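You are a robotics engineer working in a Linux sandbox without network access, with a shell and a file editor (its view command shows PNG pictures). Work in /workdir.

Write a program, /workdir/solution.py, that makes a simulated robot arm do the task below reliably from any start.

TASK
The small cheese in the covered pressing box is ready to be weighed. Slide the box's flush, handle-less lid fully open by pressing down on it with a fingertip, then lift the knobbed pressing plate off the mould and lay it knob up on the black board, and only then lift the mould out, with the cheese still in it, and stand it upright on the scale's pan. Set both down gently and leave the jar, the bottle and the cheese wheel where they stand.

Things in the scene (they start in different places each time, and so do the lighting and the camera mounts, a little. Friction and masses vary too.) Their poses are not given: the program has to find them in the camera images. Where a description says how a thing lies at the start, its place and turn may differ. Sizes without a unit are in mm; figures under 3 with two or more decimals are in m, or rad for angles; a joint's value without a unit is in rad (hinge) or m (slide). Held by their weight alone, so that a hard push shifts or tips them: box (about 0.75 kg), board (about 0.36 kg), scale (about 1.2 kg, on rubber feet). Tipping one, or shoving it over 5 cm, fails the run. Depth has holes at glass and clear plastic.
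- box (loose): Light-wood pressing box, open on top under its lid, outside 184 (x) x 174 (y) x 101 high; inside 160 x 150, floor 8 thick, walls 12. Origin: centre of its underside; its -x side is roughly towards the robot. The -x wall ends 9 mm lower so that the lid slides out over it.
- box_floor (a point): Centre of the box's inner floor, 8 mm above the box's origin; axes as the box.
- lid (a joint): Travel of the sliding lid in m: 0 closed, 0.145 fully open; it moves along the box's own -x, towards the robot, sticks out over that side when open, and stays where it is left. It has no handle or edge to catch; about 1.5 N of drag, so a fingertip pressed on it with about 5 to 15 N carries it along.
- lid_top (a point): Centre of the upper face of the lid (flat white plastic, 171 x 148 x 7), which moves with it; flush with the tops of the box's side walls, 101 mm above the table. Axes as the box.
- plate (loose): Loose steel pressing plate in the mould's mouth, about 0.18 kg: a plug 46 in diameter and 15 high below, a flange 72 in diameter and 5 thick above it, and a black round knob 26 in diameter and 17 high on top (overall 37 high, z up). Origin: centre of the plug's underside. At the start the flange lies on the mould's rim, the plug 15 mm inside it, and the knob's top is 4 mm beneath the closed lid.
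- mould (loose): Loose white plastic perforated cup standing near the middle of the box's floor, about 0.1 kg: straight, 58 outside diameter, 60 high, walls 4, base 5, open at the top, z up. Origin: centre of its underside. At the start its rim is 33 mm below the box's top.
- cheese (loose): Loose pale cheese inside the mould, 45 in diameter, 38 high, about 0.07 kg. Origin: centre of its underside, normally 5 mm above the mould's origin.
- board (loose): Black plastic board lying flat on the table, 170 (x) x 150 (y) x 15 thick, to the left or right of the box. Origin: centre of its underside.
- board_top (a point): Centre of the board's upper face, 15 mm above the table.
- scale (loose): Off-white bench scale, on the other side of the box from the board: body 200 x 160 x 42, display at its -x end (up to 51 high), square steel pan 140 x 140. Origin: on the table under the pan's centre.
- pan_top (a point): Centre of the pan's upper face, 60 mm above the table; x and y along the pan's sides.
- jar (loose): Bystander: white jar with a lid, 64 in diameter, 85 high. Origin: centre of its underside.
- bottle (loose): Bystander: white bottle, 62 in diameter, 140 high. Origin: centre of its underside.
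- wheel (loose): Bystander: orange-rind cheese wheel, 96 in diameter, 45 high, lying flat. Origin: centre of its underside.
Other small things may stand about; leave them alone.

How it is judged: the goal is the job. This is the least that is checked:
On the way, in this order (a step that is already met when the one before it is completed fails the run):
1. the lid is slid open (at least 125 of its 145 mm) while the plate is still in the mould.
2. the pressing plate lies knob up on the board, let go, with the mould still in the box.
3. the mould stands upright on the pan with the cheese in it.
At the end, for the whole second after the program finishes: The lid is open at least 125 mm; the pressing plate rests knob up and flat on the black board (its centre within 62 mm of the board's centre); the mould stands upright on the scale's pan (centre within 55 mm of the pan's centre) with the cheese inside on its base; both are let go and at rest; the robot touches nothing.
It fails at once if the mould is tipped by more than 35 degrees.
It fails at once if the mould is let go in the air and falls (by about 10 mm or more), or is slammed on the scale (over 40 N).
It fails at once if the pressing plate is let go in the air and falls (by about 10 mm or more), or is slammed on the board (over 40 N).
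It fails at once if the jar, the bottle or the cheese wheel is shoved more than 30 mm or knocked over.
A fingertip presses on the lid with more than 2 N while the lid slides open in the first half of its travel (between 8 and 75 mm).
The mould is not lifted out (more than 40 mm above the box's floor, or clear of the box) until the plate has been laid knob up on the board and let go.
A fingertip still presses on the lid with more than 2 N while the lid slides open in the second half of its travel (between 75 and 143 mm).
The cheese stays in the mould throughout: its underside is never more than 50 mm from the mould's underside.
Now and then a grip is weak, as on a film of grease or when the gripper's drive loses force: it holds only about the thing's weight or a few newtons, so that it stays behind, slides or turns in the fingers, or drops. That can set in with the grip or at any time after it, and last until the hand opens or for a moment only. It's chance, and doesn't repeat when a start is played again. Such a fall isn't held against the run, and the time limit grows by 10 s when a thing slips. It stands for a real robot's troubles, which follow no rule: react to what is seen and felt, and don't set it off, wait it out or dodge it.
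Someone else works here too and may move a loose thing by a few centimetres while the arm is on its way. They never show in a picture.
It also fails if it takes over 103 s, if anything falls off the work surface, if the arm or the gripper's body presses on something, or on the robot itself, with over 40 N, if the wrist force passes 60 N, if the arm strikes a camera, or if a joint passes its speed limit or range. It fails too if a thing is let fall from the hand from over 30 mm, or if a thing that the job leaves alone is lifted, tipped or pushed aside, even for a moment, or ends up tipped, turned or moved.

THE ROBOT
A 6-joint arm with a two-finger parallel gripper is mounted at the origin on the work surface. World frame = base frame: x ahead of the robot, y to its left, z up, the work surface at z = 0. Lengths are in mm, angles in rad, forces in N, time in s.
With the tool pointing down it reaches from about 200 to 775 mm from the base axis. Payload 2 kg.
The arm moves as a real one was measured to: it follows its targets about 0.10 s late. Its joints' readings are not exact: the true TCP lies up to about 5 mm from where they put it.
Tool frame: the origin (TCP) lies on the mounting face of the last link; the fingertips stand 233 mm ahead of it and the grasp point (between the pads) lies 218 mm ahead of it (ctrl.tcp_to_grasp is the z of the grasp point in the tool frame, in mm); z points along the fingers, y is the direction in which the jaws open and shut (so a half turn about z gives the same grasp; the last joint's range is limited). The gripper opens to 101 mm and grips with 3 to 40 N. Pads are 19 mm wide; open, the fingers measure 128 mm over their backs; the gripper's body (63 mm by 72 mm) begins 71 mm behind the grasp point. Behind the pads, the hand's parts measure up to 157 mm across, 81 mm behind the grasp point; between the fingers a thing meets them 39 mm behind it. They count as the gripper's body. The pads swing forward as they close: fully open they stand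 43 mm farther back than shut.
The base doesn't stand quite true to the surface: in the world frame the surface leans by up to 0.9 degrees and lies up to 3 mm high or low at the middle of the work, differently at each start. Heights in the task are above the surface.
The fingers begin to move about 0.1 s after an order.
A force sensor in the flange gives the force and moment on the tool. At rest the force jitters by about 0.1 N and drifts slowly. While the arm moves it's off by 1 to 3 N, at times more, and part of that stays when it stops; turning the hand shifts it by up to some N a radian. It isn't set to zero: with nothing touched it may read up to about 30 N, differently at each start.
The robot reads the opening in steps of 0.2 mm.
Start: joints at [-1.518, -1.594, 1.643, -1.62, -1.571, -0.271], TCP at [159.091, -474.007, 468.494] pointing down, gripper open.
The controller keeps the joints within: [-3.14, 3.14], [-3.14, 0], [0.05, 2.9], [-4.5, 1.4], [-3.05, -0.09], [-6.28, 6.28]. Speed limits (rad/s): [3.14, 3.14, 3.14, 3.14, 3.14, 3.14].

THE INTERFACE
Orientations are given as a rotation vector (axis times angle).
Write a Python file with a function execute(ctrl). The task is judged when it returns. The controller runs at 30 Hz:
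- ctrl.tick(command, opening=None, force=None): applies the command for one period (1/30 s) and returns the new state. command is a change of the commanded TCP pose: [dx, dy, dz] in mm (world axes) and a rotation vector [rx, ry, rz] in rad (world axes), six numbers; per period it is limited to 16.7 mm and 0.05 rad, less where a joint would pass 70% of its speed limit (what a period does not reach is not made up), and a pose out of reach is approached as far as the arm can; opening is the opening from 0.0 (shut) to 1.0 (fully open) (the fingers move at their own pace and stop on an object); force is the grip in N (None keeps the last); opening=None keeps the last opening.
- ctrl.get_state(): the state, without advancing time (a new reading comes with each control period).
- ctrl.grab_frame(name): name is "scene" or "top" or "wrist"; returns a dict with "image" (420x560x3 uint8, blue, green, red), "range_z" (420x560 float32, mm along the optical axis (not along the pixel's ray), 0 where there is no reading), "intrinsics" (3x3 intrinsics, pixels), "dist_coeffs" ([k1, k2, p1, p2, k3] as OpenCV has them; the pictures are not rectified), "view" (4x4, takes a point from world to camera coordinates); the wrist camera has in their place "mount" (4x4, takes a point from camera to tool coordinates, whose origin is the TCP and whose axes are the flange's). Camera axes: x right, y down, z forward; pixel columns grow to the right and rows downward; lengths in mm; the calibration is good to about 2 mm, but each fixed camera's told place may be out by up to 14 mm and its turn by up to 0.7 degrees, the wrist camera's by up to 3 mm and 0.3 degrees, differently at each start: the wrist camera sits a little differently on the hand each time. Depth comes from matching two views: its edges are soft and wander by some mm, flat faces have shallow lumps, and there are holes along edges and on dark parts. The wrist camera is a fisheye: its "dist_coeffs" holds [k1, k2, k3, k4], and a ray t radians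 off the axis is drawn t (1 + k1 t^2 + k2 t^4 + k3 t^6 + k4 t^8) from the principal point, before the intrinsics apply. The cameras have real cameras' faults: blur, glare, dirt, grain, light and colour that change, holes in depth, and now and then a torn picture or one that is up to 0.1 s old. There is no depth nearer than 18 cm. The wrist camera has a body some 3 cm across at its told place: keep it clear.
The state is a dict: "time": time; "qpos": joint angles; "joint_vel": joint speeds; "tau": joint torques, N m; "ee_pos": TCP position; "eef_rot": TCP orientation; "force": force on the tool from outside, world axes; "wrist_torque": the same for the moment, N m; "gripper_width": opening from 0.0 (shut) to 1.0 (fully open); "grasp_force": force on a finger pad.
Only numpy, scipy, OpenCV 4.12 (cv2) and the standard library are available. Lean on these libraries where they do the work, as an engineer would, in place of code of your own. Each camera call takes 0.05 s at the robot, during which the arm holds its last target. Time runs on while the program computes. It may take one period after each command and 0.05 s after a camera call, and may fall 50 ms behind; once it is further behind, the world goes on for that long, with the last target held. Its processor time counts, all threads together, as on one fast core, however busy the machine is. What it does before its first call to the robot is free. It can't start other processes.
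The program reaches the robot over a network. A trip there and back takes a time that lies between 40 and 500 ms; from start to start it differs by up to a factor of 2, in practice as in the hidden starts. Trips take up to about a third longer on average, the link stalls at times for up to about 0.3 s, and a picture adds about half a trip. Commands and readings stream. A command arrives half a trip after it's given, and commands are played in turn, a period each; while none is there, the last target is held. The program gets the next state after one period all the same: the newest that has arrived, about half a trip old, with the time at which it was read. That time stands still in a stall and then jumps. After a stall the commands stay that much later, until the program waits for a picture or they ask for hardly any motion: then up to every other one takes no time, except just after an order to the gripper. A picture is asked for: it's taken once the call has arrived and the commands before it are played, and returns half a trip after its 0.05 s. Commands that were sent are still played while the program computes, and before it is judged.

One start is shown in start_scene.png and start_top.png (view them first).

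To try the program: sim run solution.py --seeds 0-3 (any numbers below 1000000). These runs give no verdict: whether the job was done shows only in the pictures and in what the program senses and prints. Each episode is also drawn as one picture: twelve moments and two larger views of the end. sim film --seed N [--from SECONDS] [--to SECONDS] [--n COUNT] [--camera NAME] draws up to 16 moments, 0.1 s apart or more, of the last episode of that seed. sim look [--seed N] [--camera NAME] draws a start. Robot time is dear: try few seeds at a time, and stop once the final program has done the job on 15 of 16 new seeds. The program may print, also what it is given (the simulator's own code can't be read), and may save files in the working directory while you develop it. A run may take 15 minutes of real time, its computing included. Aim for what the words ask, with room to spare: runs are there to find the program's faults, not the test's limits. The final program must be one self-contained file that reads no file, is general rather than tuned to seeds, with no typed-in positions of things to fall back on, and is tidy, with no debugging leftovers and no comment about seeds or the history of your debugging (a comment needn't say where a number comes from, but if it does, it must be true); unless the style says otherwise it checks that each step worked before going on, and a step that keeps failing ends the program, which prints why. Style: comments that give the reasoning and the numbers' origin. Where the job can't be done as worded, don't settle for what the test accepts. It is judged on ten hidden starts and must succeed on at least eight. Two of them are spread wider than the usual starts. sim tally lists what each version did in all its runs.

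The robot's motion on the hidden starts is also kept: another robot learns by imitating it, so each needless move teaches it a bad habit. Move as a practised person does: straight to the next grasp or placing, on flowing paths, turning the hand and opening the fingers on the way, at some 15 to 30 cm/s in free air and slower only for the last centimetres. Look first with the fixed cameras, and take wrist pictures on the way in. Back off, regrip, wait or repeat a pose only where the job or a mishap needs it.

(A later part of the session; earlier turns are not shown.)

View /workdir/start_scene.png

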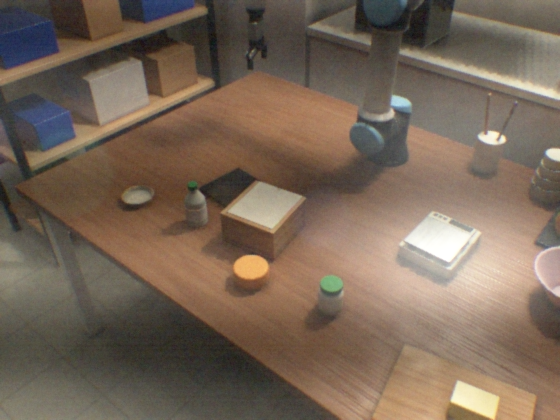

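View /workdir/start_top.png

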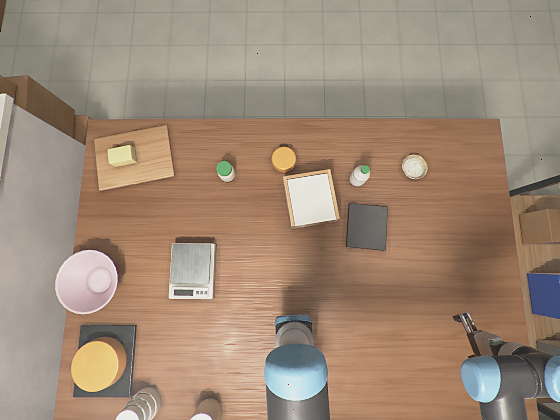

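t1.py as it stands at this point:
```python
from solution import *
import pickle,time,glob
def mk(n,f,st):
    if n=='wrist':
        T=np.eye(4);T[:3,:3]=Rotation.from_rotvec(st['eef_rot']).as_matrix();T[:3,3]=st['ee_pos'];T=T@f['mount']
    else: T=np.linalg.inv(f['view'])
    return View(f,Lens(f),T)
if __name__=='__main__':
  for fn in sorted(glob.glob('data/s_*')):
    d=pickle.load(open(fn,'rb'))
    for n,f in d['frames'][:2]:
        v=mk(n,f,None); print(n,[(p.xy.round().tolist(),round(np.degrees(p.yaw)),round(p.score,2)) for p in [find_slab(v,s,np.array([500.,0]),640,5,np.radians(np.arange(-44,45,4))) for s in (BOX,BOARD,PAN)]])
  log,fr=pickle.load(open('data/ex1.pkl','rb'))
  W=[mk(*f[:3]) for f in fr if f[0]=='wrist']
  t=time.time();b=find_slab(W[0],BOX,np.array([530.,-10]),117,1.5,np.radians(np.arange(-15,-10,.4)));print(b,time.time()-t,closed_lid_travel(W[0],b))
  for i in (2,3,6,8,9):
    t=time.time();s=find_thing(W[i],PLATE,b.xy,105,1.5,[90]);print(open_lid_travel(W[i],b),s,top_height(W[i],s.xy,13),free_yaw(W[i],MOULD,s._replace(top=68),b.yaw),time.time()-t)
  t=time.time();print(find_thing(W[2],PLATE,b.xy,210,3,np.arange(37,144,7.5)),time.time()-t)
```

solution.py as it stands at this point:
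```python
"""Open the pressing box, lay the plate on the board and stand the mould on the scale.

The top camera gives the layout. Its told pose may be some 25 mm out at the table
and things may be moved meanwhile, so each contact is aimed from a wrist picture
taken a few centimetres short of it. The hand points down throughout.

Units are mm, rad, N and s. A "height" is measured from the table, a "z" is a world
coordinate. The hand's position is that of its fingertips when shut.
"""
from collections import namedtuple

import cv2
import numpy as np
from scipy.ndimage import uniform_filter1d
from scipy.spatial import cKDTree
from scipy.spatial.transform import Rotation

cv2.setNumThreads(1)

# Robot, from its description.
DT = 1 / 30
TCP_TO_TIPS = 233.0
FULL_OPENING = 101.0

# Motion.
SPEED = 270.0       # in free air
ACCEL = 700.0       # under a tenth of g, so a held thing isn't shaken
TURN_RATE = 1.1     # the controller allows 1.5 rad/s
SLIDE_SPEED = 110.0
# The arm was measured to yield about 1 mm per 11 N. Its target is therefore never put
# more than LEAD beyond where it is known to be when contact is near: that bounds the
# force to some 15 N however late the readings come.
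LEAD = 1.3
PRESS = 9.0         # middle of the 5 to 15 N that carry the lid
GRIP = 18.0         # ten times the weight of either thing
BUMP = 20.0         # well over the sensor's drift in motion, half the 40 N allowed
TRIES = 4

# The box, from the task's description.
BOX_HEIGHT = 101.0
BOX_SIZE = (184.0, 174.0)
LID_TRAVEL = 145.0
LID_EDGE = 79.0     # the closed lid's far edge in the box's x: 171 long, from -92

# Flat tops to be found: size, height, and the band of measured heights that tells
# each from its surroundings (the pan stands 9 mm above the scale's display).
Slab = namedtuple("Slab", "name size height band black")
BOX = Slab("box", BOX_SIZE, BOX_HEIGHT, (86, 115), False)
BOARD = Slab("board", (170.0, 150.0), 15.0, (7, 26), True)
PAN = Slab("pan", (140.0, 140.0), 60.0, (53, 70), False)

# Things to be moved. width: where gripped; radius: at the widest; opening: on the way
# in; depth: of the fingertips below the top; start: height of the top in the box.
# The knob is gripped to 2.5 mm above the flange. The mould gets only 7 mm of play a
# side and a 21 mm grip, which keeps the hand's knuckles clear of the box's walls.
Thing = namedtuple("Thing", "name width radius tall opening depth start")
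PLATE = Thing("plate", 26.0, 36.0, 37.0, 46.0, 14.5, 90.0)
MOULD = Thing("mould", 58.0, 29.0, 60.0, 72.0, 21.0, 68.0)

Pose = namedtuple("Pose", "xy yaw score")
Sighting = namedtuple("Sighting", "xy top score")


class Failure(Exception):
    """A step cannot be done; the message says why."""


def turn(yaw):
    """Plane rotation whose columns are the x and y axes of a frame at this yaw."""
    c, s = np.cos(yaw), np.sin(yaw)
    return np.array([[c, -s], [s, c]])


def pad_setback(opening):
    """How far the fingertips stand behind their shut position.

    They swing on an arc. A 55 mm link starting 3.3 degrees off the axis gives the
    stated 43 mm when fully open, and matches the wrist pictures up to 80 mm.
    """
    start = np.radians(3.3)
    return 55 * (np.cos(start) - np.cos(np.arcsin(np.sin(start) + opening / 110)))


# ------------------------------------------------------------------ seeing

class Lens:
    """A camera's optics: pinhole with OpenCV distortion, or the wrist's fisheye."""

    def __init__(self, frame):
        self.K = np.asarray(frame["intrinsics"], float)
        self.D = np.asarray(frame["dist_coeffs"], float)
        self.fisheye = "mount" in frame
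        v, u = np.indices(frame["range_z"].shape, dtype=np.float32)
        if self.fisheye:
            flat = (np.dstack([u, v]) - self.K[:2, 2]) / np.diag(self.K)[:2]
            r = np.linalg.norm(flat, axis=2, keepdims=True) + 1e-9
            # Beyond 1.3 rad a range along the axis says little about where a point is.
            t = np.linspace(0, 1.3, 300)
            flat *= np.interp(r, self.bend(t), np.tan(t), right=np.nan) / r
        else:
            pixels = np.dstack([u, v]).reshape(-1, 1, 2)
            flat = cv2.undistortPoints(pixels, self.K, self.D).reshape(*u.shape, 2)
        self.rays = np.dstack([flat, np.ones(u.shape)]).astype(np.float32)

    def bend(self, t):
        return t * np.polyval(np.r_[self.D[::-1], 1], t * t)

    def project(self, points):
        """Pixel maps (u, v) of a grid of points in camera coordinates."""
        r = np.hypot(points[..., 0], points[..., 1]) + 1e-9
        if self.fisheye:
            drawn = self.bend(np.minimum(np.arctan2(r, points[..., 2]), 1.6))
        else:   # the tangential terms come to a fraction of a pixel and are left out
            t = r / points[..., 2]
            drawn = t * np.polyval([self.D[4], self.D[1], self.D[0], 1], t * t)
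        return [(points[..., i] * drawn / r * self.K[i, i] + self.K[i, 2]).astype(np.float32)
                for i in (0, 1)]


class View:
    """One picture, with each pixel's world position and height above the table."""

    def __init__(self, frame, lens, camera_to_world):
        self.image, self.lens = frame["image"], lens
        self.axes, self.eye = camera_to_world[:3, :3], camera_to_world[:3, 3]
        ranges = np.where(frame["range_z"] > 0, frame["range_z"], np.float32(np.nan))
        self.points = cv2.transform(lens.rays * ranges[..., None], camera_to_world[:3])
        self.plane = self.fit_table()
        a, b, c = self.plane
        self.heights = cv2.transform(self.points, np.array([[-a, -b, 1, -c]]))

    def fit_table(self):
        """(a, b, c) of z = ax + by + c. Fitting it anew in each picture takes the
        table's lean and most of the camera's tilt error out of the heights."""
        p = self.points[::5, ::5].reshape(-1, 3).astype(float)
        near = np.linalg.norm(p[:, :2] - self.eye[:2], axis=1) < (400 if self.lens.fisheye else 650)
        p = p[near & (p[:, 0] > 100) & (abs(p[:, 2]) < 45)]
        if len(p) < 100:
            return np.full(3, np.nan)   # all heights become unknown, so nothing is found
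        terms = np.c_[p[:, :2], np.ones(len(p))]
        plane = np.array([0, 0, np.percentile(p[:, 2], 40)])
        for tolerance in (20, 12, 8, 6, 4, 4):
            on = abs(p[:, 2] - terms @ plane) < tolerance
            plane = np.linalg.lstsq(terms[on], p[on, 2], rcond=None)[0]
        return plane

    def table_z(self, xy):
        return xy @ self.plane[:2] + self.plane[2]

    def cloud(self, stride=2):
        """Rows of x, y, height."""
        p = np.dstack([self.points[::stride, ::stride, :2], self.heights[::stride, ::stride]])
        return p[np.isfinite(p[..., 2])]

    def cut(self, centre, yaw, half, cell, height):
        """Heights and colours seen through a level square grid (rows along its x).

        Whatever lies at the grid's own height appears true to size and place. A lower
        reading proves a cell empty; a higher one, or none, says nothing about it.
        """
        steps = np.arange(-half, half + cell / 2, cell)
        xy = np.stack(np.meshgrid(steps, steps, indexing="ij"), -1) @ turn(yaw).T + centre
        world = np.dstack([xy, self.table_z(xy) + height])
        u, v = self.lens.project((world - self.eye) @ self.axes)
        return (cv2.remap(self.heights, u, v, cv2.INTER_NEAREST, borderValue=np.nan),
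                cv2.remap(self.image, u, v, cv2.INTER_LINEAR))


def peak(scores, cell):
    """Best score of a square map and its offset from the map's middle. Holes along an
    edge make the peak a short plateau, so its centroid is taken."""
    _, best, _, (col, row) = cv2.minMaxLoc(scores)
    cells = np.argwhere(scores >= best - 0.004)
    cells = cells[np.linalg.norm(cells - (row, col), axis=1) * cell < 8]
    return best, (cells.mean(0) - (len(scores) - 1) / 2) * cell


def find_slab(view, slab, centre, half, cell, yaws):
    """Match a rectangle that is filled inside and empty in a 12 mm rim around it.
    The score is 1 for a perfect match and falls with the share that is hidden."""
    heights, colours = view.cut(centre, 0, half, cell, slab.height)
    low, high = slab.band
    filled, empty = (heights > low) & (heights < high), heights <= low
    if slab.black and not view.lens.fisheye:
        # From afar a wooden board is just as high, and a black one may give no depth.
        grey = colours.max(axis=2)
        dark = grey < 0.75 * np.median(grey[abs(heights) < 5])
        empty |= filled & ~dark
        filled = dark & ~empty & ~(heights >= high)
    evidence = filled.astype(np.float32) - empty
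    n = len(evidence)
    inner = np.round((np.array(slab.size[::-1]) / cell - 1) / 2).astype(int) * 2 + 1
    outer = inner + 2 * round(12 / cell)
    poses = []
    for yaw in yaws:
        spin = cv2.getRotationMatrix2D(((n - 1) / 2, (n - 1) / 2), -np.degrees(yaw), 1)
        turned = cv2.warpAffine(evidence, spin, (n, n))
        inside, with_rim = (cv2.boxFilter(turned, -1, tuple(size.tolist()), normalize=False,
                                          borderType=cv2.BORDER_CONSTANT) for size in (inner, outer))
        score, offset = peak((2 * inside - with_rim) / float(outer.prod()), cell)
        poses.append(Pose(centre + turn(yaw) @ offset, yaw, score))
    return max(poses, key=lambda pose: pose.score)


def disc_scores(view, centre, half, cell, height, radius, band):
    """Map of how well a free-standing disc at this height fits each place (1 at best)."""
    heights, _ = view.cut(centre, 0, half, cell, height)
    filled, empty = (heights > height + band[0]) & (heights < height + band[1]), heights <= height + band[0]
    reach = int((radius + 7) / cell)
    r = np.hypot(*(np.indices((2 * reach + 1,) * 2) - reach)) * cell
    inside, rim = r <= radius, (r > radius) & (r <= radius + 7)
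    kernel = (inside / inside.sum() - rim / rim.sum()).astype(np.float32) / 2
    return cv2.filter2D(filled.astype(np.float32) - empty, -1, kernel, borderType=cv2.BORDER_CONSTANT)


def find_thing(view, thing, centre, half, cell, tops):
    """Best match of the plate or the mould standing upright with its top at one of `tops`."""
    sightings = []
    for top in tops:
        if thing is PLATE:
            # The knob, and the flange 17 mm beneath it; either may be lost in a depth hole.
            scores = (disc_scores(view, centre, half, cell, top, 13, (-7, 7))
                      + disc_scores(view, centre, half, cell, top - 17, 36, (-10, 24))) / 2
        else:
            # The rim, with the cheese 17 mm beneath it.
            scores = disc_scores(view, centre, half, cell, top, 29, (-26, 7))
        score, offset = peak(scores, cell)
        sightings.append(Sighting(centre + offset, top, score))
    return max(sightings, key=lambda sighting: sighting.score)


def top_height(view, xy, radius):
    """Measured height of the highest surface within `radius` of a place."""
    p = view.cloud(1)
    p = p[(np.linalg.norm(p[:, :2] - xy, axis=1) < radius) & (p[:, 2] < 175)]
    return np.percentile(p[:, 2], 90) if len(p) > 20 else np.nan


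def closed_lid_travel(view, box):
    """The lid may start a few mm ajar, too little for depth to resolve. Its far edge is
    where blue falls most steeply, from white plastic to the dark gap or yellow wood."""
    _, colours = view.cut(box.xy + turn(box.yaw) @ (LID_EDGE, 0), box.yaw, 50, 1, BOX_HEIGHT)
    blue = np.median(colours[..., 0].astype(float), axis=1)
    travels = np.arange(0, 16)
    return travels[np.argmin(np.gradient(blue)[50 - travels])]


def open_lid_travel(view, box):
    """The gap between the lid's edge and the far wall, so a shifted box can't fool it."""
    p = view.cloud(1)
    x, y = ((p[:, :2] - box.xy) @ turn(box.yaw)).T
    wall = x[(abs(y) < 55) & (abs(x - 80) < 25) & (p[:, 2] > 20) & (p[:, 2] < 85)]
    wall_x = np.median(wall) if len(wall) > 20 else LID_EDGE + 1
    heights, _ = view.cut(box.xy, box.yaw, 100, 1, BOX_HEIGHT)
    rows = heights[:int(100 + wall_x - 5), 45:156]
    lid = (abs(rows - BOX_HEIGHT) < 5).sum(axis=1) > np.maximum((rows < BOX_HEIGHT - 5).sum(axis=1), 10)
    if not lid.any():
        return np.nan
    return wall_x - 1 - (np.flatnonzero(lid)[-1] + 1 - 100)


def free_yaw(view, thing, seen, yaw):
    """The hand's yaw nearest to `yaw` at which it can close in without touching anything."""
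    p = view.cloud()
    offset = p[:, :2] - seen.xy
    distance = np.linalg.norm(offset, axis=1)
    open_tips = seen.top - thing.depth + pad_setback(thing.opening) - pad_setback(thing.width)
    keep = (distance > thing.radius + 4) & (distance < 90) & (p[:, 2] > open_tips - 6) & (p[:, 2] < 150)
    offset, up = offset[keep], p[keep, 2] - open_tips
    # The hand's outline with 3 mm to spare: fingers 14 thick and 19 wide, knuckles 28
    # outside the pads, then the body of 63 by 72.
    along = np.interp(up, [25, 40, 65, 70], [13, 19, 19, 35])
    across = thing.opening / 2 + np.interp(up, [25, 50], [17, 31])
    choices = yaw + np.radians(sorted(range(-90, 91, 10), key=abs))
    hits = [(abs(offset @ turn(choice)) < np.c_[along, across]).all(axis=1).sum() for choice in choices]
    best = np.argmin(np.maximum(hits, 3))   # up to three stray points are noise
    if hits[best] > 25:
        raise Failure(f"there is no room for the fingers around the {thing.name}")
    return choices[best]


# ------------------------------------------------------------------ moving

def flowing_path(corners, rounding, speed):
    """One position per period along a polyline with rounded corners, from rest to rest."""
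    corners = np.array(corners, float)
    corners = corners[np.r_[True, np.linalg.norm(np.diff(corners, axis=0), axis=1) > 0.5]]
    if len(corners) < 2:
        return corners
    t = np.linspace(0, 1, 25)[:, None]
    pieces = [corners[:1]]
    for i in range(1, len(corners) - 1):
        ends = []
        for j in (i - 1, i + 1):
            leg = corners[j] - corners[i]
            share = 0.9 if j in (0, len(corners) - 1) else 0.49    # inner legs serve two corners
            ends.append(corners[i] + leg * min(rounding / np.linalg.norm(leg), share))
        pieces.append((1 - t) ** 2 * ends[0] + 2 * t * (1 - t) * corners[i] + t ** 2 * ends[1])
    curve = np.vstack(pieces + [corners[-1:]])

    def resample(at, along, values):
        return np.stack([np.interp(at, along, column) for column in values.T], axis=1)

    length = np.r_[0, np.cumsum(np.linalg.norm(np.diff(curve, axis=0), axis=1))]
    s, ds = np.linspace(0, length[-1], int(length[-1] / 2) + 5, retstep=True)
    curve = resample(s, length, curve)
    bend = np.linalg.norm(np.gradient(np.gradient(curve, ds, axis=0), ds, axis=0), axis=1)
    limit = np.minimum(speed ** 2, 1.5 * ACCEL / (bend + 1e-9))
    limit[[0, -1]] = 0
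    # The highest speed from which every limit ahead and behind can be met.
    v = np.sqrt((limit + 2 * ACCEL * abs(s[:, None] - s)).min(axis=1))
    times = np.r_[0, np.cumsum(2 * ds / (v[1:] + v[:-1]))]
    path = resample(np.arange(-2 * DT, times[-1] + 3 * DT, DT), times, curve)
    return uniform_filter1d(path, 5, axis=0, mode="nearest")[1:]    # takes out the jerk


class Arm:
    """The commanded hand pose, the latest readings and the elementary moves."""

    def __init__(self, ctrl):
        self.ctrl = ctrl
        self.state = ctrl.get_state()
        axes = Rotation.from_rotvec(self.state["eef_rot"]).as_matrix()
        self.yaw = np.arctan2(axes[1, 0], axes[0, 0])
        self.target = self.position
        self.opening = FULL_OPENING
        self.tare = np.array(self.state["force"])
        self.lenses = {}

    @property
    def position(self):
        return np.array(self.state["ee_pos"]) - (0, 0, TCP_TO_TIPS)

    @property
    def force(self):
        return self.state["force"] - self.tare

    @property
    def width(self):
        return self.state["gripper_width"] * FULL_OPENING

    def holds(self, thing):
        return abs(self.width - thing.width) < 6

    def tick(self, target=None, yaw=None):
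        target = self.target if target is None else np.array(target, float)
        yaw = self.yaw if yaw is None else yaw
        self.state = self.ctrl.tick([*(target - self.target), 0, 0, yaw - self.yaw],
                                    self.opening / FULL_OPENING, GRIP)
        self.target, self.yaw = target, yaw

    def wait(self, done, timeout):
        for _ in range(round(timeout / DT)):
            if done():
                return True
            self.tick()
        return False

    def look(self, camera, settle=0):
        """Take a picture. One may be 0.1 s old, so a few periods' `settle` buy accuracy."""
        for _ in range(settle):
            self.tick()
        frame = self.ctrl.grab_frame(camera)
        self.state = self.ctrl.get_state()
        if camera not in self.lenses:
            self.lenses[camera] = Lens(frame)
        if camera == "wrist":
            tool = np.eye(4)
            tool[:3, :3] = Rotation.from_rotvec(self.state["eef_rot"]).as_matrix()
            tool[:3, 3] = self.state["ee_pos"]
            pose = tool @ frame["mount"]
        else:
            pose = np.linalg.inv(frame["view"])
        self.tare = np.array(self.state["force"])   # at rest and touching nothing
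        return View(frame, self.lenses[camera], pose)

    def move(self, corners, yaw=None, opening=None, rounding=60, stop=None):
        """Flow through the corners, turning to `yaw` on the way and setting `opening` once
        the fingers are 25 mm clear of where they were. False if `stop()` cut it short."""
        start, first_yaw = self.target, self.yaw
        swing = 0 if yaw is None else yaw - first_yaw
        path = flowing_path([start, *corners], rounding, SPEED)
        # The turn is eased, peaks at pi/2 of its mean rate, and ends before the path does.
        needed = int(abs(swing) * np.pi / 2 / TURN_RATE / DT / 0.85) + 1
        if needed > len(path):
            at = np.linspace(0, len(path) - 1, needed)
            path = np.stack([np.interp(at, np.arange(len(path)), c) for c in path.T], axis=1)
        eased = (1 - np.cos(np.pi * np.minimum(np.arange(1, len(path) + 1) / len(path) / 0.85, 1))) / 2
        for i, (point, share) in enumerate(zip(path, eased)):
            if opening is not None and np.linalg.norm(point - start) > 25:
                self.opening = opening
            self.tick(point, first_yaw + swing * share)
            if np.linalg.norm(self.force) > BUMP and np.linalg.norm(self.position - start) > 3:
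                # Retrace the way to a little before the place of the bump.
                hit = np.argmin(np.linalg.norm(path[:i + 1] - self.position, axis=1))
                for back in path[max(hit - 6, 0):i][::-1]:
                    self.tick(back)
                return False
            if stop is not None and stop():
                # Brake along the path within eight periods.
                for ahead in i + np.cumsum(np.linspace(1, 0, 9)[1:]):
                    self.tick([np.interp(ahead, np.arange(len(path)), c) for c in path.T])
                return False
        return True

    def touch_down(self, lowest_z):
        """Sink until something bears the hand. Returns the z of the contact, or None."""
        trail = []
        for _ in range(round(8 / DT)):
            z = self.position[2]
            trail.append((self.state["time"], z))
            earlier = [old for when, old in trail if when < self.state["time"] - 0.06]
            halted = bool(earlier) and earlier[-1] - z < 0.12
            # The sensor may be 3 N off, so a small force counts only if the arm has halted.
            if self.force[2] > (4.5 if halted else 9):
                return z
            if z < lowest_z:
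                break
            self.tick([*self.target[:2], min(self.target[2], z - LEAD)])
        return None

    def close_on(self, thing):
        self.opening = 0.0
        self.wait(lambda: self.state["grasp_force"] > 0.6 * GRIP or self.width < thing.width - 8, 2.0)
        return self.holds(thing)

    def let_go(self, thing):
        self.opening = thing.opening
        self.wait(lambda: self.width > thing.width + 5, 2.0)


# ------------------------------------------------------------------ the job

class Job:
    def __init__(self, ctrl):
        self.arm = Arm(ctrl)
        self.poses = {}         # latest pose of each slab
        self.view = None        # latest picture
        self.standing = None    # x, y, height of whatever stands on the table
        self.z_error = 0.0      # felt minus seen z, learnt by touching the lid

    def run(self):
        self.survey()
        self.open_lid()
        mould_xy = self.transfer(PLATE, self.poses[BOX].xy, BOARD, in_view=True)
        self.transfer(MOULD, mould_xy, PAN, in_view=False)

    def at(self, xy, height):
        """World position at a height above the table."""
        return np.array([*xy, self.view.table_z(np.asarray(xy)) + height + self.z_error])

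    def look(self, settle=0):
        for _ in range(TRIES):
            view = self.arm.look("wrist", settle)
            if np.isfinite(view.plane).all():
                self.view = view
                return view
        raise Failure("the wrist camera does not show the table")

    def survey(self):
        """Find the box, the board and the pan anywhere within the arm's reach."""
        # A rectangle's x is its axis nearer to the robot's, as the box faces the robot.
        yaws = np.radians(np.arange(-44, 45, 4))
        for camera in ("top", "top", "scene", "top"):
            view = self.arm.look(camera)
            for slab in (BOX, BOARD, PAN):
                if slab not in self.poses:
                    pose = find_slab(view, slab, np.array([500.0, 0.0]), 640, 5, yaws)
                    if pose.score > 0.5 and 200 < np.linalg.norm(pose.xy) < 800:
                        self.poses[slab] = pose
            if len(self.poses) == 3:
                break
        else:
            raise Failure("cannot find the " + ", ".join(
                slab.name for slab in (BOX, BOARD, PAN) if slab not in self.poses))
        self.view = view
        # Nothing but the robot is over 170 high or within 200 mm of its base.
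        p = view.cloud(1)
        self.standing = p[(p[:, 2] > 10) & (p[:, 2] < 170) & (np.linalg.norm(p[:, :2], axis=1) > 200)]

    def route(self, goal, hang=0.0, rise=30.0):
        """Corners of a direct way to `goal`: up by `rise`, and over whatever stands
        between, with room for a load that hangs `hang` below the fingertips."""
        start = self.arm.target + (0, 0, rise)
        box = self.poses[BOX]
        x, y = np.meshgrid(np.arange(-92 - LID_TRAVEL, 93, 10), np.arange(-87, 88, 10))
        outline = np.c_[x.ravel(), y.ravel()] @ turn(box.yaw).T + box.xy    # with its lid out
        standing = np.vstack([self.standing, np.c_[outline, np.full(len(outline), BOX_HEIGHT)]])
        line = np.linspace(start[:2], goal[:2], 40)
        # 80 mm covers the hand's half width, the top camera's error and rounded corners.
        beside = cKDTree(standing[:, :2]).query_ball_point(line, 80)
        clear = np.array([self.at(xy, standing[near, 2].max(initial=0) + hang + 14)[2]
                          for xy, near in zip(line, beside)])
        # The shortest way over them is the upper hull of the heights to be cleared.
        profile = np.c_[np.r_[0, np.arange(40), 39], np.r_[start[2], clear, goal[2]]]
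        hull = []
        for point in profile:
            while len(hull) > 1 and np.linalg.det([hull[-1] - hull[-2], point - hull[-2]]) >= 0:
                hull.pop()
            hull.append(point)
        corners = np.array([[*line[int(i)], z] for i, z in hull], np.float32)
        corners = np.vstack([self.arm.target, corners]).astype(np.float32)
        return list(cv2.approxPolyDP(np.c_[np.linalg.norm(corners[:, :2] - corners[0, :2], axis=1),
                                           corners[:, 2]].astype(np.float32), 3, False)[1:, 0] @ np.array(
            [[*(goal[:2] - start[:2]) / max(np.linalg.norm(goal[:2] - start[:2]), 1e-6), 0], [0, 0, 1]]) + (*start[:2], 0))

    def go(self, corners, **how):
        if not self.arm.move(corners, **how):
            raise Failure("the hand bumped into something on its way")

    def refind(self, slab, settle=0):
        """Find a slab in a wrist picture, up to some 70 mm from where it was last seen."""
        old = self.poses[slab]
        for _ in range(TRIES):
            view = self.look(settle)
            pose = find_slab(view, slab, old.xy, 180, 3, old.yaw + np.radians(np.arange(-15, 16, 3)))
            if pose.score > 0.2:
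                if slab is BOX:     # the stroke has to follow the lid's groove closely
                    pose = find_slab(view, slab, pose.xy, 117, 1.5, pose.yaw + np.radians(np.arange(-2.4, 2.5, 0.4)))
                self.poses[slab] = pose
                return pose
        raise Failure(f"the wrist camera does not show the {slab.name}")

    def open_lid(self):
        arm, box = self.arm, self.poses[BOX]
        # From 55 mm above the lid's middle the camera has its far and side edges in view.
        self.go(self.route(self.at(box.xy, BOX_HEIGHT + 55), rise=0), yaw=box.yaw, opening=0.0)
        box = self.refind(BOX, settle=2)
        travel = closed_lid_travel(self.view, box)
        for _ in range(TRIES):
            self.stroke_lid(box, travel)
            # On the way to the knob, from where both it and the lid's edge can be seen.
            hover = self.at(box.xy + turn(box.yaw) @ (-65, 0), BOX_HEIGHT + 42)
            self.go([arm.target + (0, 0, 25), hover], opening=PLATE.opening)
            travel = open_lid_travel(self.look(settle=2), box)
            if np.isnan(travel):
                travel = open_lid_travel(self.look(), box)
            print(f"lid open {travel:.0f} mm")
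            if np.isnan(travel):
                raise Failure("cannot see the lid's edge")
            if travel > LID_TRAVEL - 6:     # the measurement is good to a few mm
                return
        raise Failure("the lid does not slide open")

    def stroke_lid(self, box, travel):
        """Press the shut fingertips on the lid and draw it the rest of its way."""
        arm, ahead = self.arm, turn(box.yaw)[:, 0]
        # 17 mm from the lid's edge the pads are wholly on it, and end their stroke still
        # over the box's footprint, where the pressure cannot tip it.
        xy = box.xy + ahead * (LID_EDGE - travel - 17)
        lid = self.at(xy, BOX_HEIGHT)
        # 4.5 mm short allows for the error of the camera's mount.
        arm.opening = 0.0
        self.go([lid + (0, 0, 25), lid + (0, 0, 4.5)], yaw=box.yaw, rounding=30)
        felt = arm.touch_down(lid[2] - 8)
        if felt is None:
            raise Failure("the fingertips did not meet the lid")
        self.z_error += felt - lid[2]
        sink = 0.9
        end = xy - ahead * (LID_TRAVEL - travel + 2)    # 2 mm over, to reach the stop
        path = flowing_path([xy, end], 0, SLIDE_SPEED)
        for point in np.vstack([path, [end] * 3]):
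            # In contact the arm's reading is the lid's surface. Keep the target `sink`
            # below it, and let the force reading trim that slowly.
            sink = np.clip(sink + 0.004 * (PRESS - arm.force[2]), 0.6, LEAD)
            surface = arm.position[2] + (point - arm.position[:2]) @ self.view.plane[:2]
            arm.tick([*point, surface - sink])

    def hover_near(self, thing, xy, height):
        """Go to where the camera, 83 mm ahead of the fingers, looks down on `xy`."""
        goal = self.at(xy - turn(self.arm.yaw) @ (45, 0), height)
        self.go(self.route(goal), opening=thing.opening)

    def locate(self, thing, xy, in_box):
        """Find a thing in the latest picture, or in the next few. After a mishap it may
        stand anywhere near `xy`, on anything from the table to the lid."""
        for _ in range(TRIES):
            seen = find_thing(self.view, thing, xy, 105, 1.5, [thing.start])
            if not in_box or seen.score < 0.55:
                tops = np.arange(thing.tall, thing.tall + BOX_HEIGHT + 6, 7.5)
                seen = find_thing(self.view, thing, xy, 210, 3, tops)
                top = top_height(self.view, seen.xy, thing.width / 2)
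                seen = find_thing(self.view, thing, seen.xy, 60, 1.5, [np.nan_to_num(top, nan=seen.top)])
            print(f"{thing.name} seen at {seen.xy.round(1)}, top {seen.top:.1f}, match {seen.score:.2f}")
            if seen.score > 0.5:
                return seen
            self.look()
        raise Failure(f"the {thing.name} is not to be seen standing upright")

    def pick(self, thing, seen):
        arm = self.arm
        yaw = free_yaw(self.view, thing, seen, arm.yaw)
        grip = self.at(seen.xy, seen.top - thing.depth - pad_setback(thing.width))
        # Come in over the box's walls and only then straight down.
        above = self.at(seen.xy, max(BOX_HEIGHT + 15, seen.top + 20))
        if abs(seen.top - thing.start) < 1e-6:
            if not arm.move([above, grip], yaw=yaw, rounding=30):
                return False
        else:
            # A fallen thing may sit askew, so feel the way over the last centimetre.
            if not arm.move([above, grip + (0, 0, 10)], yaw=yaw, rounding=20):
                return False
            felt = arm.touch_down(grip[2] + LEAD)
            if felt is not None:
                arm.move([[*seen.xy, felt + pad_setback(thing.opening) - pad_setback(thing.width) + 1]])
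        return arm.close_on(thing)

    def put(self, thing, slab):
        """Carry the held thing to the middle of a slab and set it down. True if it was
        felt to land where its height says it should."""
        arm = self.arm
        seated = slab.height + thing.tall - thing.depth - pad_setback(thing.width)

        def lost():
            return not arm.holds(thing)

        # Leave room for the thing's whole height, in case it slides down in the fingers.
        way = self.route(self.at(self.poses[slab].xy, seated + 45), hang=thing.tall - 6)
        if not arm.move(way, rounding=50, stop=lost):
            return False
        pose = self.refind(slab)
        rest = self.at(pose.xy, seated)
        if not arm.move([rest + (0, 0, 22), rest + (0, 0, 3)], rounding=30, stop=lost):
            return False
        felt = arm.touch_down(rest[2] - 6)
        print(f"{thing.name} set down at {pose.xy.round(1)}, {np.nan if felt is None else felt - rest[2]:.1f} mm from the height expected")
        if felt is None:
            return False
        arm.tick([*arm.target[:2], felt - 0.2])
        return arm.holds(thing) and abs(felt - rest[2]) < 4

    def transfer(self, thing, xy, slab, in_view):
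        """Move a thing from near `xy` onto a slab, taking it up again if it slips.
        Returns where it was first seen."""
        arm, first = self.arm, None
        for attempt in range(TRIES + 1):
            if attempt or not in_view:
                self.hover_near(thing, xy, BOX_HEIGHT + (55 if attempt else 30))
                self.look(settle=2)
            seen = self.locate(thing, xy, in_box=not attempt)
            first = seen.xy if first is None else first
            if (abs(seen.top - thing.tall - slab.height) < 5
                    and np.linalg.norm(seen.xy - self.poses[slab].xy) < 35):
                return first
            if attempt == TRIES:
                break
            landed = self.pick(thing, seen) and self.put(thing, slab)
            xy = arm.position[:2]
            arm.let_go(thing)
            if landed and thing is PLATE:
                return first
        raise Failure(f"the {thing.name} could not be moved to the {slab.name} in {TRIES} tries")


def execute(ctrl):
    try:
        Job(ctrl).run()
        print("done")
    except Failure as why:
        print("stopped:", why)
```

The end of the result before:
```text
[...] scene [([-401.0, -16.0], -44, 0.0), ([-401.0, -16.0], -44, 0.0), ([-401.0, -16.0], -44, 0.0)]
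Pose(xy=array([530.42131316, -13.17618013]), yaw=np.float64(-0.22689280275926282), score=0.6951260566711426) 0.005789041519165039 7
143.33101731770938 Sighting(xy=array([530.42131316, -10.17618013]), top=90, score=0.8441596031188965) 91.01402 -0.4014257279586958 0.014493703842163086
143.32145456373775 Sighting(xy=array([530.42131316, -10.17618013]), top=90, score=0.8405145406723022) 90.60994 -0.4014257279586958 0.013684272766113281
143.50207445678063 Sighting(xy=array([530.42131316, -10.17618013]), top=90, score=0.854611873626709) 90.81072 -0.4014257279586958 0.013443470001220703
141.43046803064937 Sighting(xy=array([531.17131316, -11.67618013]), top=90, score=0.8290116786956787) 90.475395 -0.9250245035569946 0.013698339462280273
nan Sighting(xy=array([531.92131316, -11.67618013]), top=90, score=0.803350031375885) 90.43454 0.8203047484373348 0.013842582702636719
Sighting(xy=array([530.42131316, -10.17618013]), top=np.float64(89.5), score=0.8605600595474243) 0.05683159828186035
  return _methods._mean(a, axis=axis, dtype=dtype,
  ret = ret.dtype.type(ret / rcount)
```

```bash
cd /workdir; cat > ed.py <<'E'
import re
s=open('solution.py').read()
def rep(a,b):
    global s
    assert s.count(a)==1,(s.count(a),a); s=s.replace(a,b)
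def between(a,b,new):
    global s
    i=s.index(a); j=s.index(b,i); s=s[:i]+new+s[j:]
def save(): open('solution.py','w').write(s); open('dev.py','w').write(s+open('wrap.py').read())
E
cat > e1.py <<'E'
exec(open('ed.py').read())
rep('''        near = np.linalg.norm(p[:, :2] - self.eye[:2], axis=1) < (400 if self.lens.fisheye else 650)
        p = p[near & (p[:, 0] > 100) & (abs(p[:, 2]) < 45)]
''','''        middle, radius = (self.eye[:2], 400) if self.lens.fisheye else (REACH_MIDDLE, 550)
        p = p[(np.linalg.norm(p[:, :2] - middle, axis=1) < radius) & (abs(p[:, 2]) < 45)]
''')
rep('FULL_OPENING = 101.0\n','FULL_OPENING = 101.0\nREACH_MIDDLE = np.array([490.0, 0.0])   # straight ahead, halfway between 200 and 775\n')
rep('np.array([500.0, 0.0]), 640','REACH_MIDDLE, 680')
between('''        # The shortest way over them''','''    def go(''','''        # The shortest way over them is the upper hull of z against distance.
        length = np.linalg.norm(line[-1] - line[0]) + 1e-6
        along = np.r_[0, np.linspace(0, length, len(line)), length]
        hull = []
        for point in np.c_[along, np.r_[start[2], clear, goal[2]]]:
            while len(hull) > 1 and np.linalg.det([hull[-1] - hull[-2], point - hull[-2]]) >= 0:
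                hull.pop()
            hull.append(point)
        hull = cv2.approxPolyDP(np.float32([(0, self.arm.target[2]), *hull]), 2, False)[1:, 0]
        return [[*(line[0] + (line[-1] - line[0]) * s / length), z] for s, z in hull]

''')
between('''        if not arm.move(way, rounding=50''','''        felt = arm.touch_down(rest''','''        if not arm.move(way, rounding=50, stop=lost) and not lost():
            raise Failure(f"bumped into something while carrying the {thing.name}")
        if lost():
            return False
        pose = self.refind(slab)
        rest = self.at(pose.xy, seated)
        arm.move([rest + (0, 0, 22), rest + (0, 0, 3)], rounding=30, stop=lost)
        if lost():
            return False
''')
save()
E
python3 e1.py; python3 t1.py 2>&1 | grep scene; sim run dev.py --seeds 1-3
```

```text
scene [([663.0, -104.0], 4, 0.85), ([568.0, 305.0], -20, 0.85), ([520.0, -358.0], 16, 0.7)]
scene [([536.0, 13.0], -12, 0.81), ([1021.0, 570.0], 4, 0.69), ([416.0, 236.0], -4, 0.71)]
scene [([606.0, 103.0], 16, 0.83), ([568.0, -289.0], 20, 0.72), ([428.0, 396.0], 16, 0.73)]
scene [([554.0, 115.0], -16, 0.79), ([1060.0, 570.0], 0, 0.68), ([500.0, -265.0], 0, 0.74)]
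scene [([625.0, 25.0], -8, 0.83), ([575.0, -356.0], -4, 0.75), ([387.0, 444.0], 8, 0.82)]
scene [([692.0, 87.0], -4, 0.84), ([376.0, -305.0], 8, 0.69), ([425.0, 424.0], 8, 0.64)]
scene [([640.0, -47.0], -8, 0.8), ([514.0, 449.0], -12, 0.82), ([482.0, -424.0], -16, 0.63)]
scene [([587.0, -8.0], 8, 0.74), ([496.0, -326.0], 20, 0.83), ([461.0, 376.0], -20, 0.74)]
seed 1: ran (24.37 s, 0.17 s of it while the program computed)
  peaks (forces smoothed over 0.04 s; joint_speed as a share of its limit): {'wrist_N': 12.89, 'joint_speed': 0.22}
  printed:
    lid open 144 mm
    plate seen at [586.6  94.1], top 90.0, match 0.83
    plate set down at [ 560.1 -301. ], 0.4 mm from the height expected
    mould seen at [585.1  95.6], top 68.0, match 0.72
    mould set down at [422.7 396.7], 1.8 mm from the height expected
    mould seen at [422.7 399.7], top 120.6, match 0.69
    done
    logs/002_317.pkl
seed 2: ran (22.63 s, 0.19 s of it while the program computed)
  peaks (forces smoothed over 0.04 s; joint_speed as a share of its limit): {'wrist_N': 15.84, 'joint_speed': 0.21}; upsets: ['board was moved 19 mm at 10.6 s']
  printed:
    lid open 143 mm
    plate seen at [531.6 -11. ], top 90.0, match 0.84
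    plate set down at [ 507.7 -234.8], 1.4 mm from the height expected
    mould seen at [531.6 -11. ], top 68.0, match 0.73
    mould set down at [419.8 220.4], 1.9 mm from the height expected
    mould seen at [419.9 220.4], top 119.5, match 0.74
    done
    logs/000_794.pkl
seed 3: ran (25.23 s, 0.26 s of it while the program computed)
  peaks (forces smoothed over 0.04 s; joint_speed as a share of its limit): {'wrist_N': 17.28, 'joint_speed': 0.2}; upsets: ['board was moved 25 mm at 10.9 s']
  printed:
    lid open 143 mm
    plate seen at [ 639.  -121.6], top 90.0, match 0.83
    plate set down at [551.4 323.5], 4.3 mm from the height expected
    plate seen at [551.4 325. ], top 52.7, match 0.89
    mould seen at [ 640.5 -122.3], top 68.0, match 0.72
    mould set down at [ 513.8 -362.3], 1.7 mm from the height expected
    mould seen at [ 512.3 -361.5], top 119.5, match 0.73
    done
    logs/001_495.pkl
seed 1 drawn, picture: /workdir/pics/film_12_1.png
seed 2 drawn, picture: /workdir/pics/film_12_2.png
seed 3 drawn, picture: /workdir/pics/film_12_3.png
3 run
```

View /workdir/pics/film_12_3.png

```bash
cd /workdir; cat > pl.py <<'E'
import sys,pickle,cv2,numpy as np
def plot(fn,t0=0,t1=None,W=1800):
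    log,fr=pickle.load(open(fn,'rb'))
    t=np.array([s['time'] for c,o,s in log]); P=np.array([s['ee_pos']-[0,0,233] for c,o,s in log]); F=np.array([s['force'] for c,o,s in log]); F-=F[:3].mean(0)
    w=np.array([s['gripper_width']*101 for c,o,s in log]); g=np.array([s['grasp_force'] for c,o,s in log])
    v=np.r_[0,0,np.linalg.norm(P[2:]-P[:-2],axis=1)/np.maximum(t[2:]-t[:-2],.03)]
    t1=t1 or t[-1]
    im=np.full((560,W,3),255,np.uint8); X=lambda t:((t-t0)/(t1-t0)*W)
    def ln(y,lo,hi,top,h,c): cv2.polylines(im,[np.int32(np.c_[X(t),top+h-(y-lo)/(hi-lo)*h])],False,c,1,cv2.LINE_AA)
    for k in range(int(t0),int(t1)+1): cv2.line(im,(int(X(k)),0),(int(X(k)),560),(230,230,230)); cv2.putText(im,str(k),(int(X(k)),555),0,.4,(0,0,0))
    for f in fr: cv2.line(im,(int(X(f[2]['time'])),0),(int(X(f[2]['time'])),200),(0,200,200))
    ln(P[:,2],0,300,0,200,(255,0,0)); ln(v,0,300,0,200,(0,0,0))
    for y in (0,5,10,15): ln(t*0+y,-10,20,200,210,(200,200,200))
    for i,c in enumerate([(0,0,255),(0,160,0),(255,0,0)]): ln(F[:,i],-10,20,200,210,c)
    ln(w,0,101,420,120,(0,0,0)); ln(g,0,40,420,120,(0,0,255)); cv2.putText(im,fn,(5,12),0,.5,(0,0,0))
    return im
if __name__=='__main__': cv2.imwrite('m.png',np.vstack([plot(f) for f in sys.argv[1:]]))
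E
python3 pl.py logs/00*
```

View /workdir/m.png

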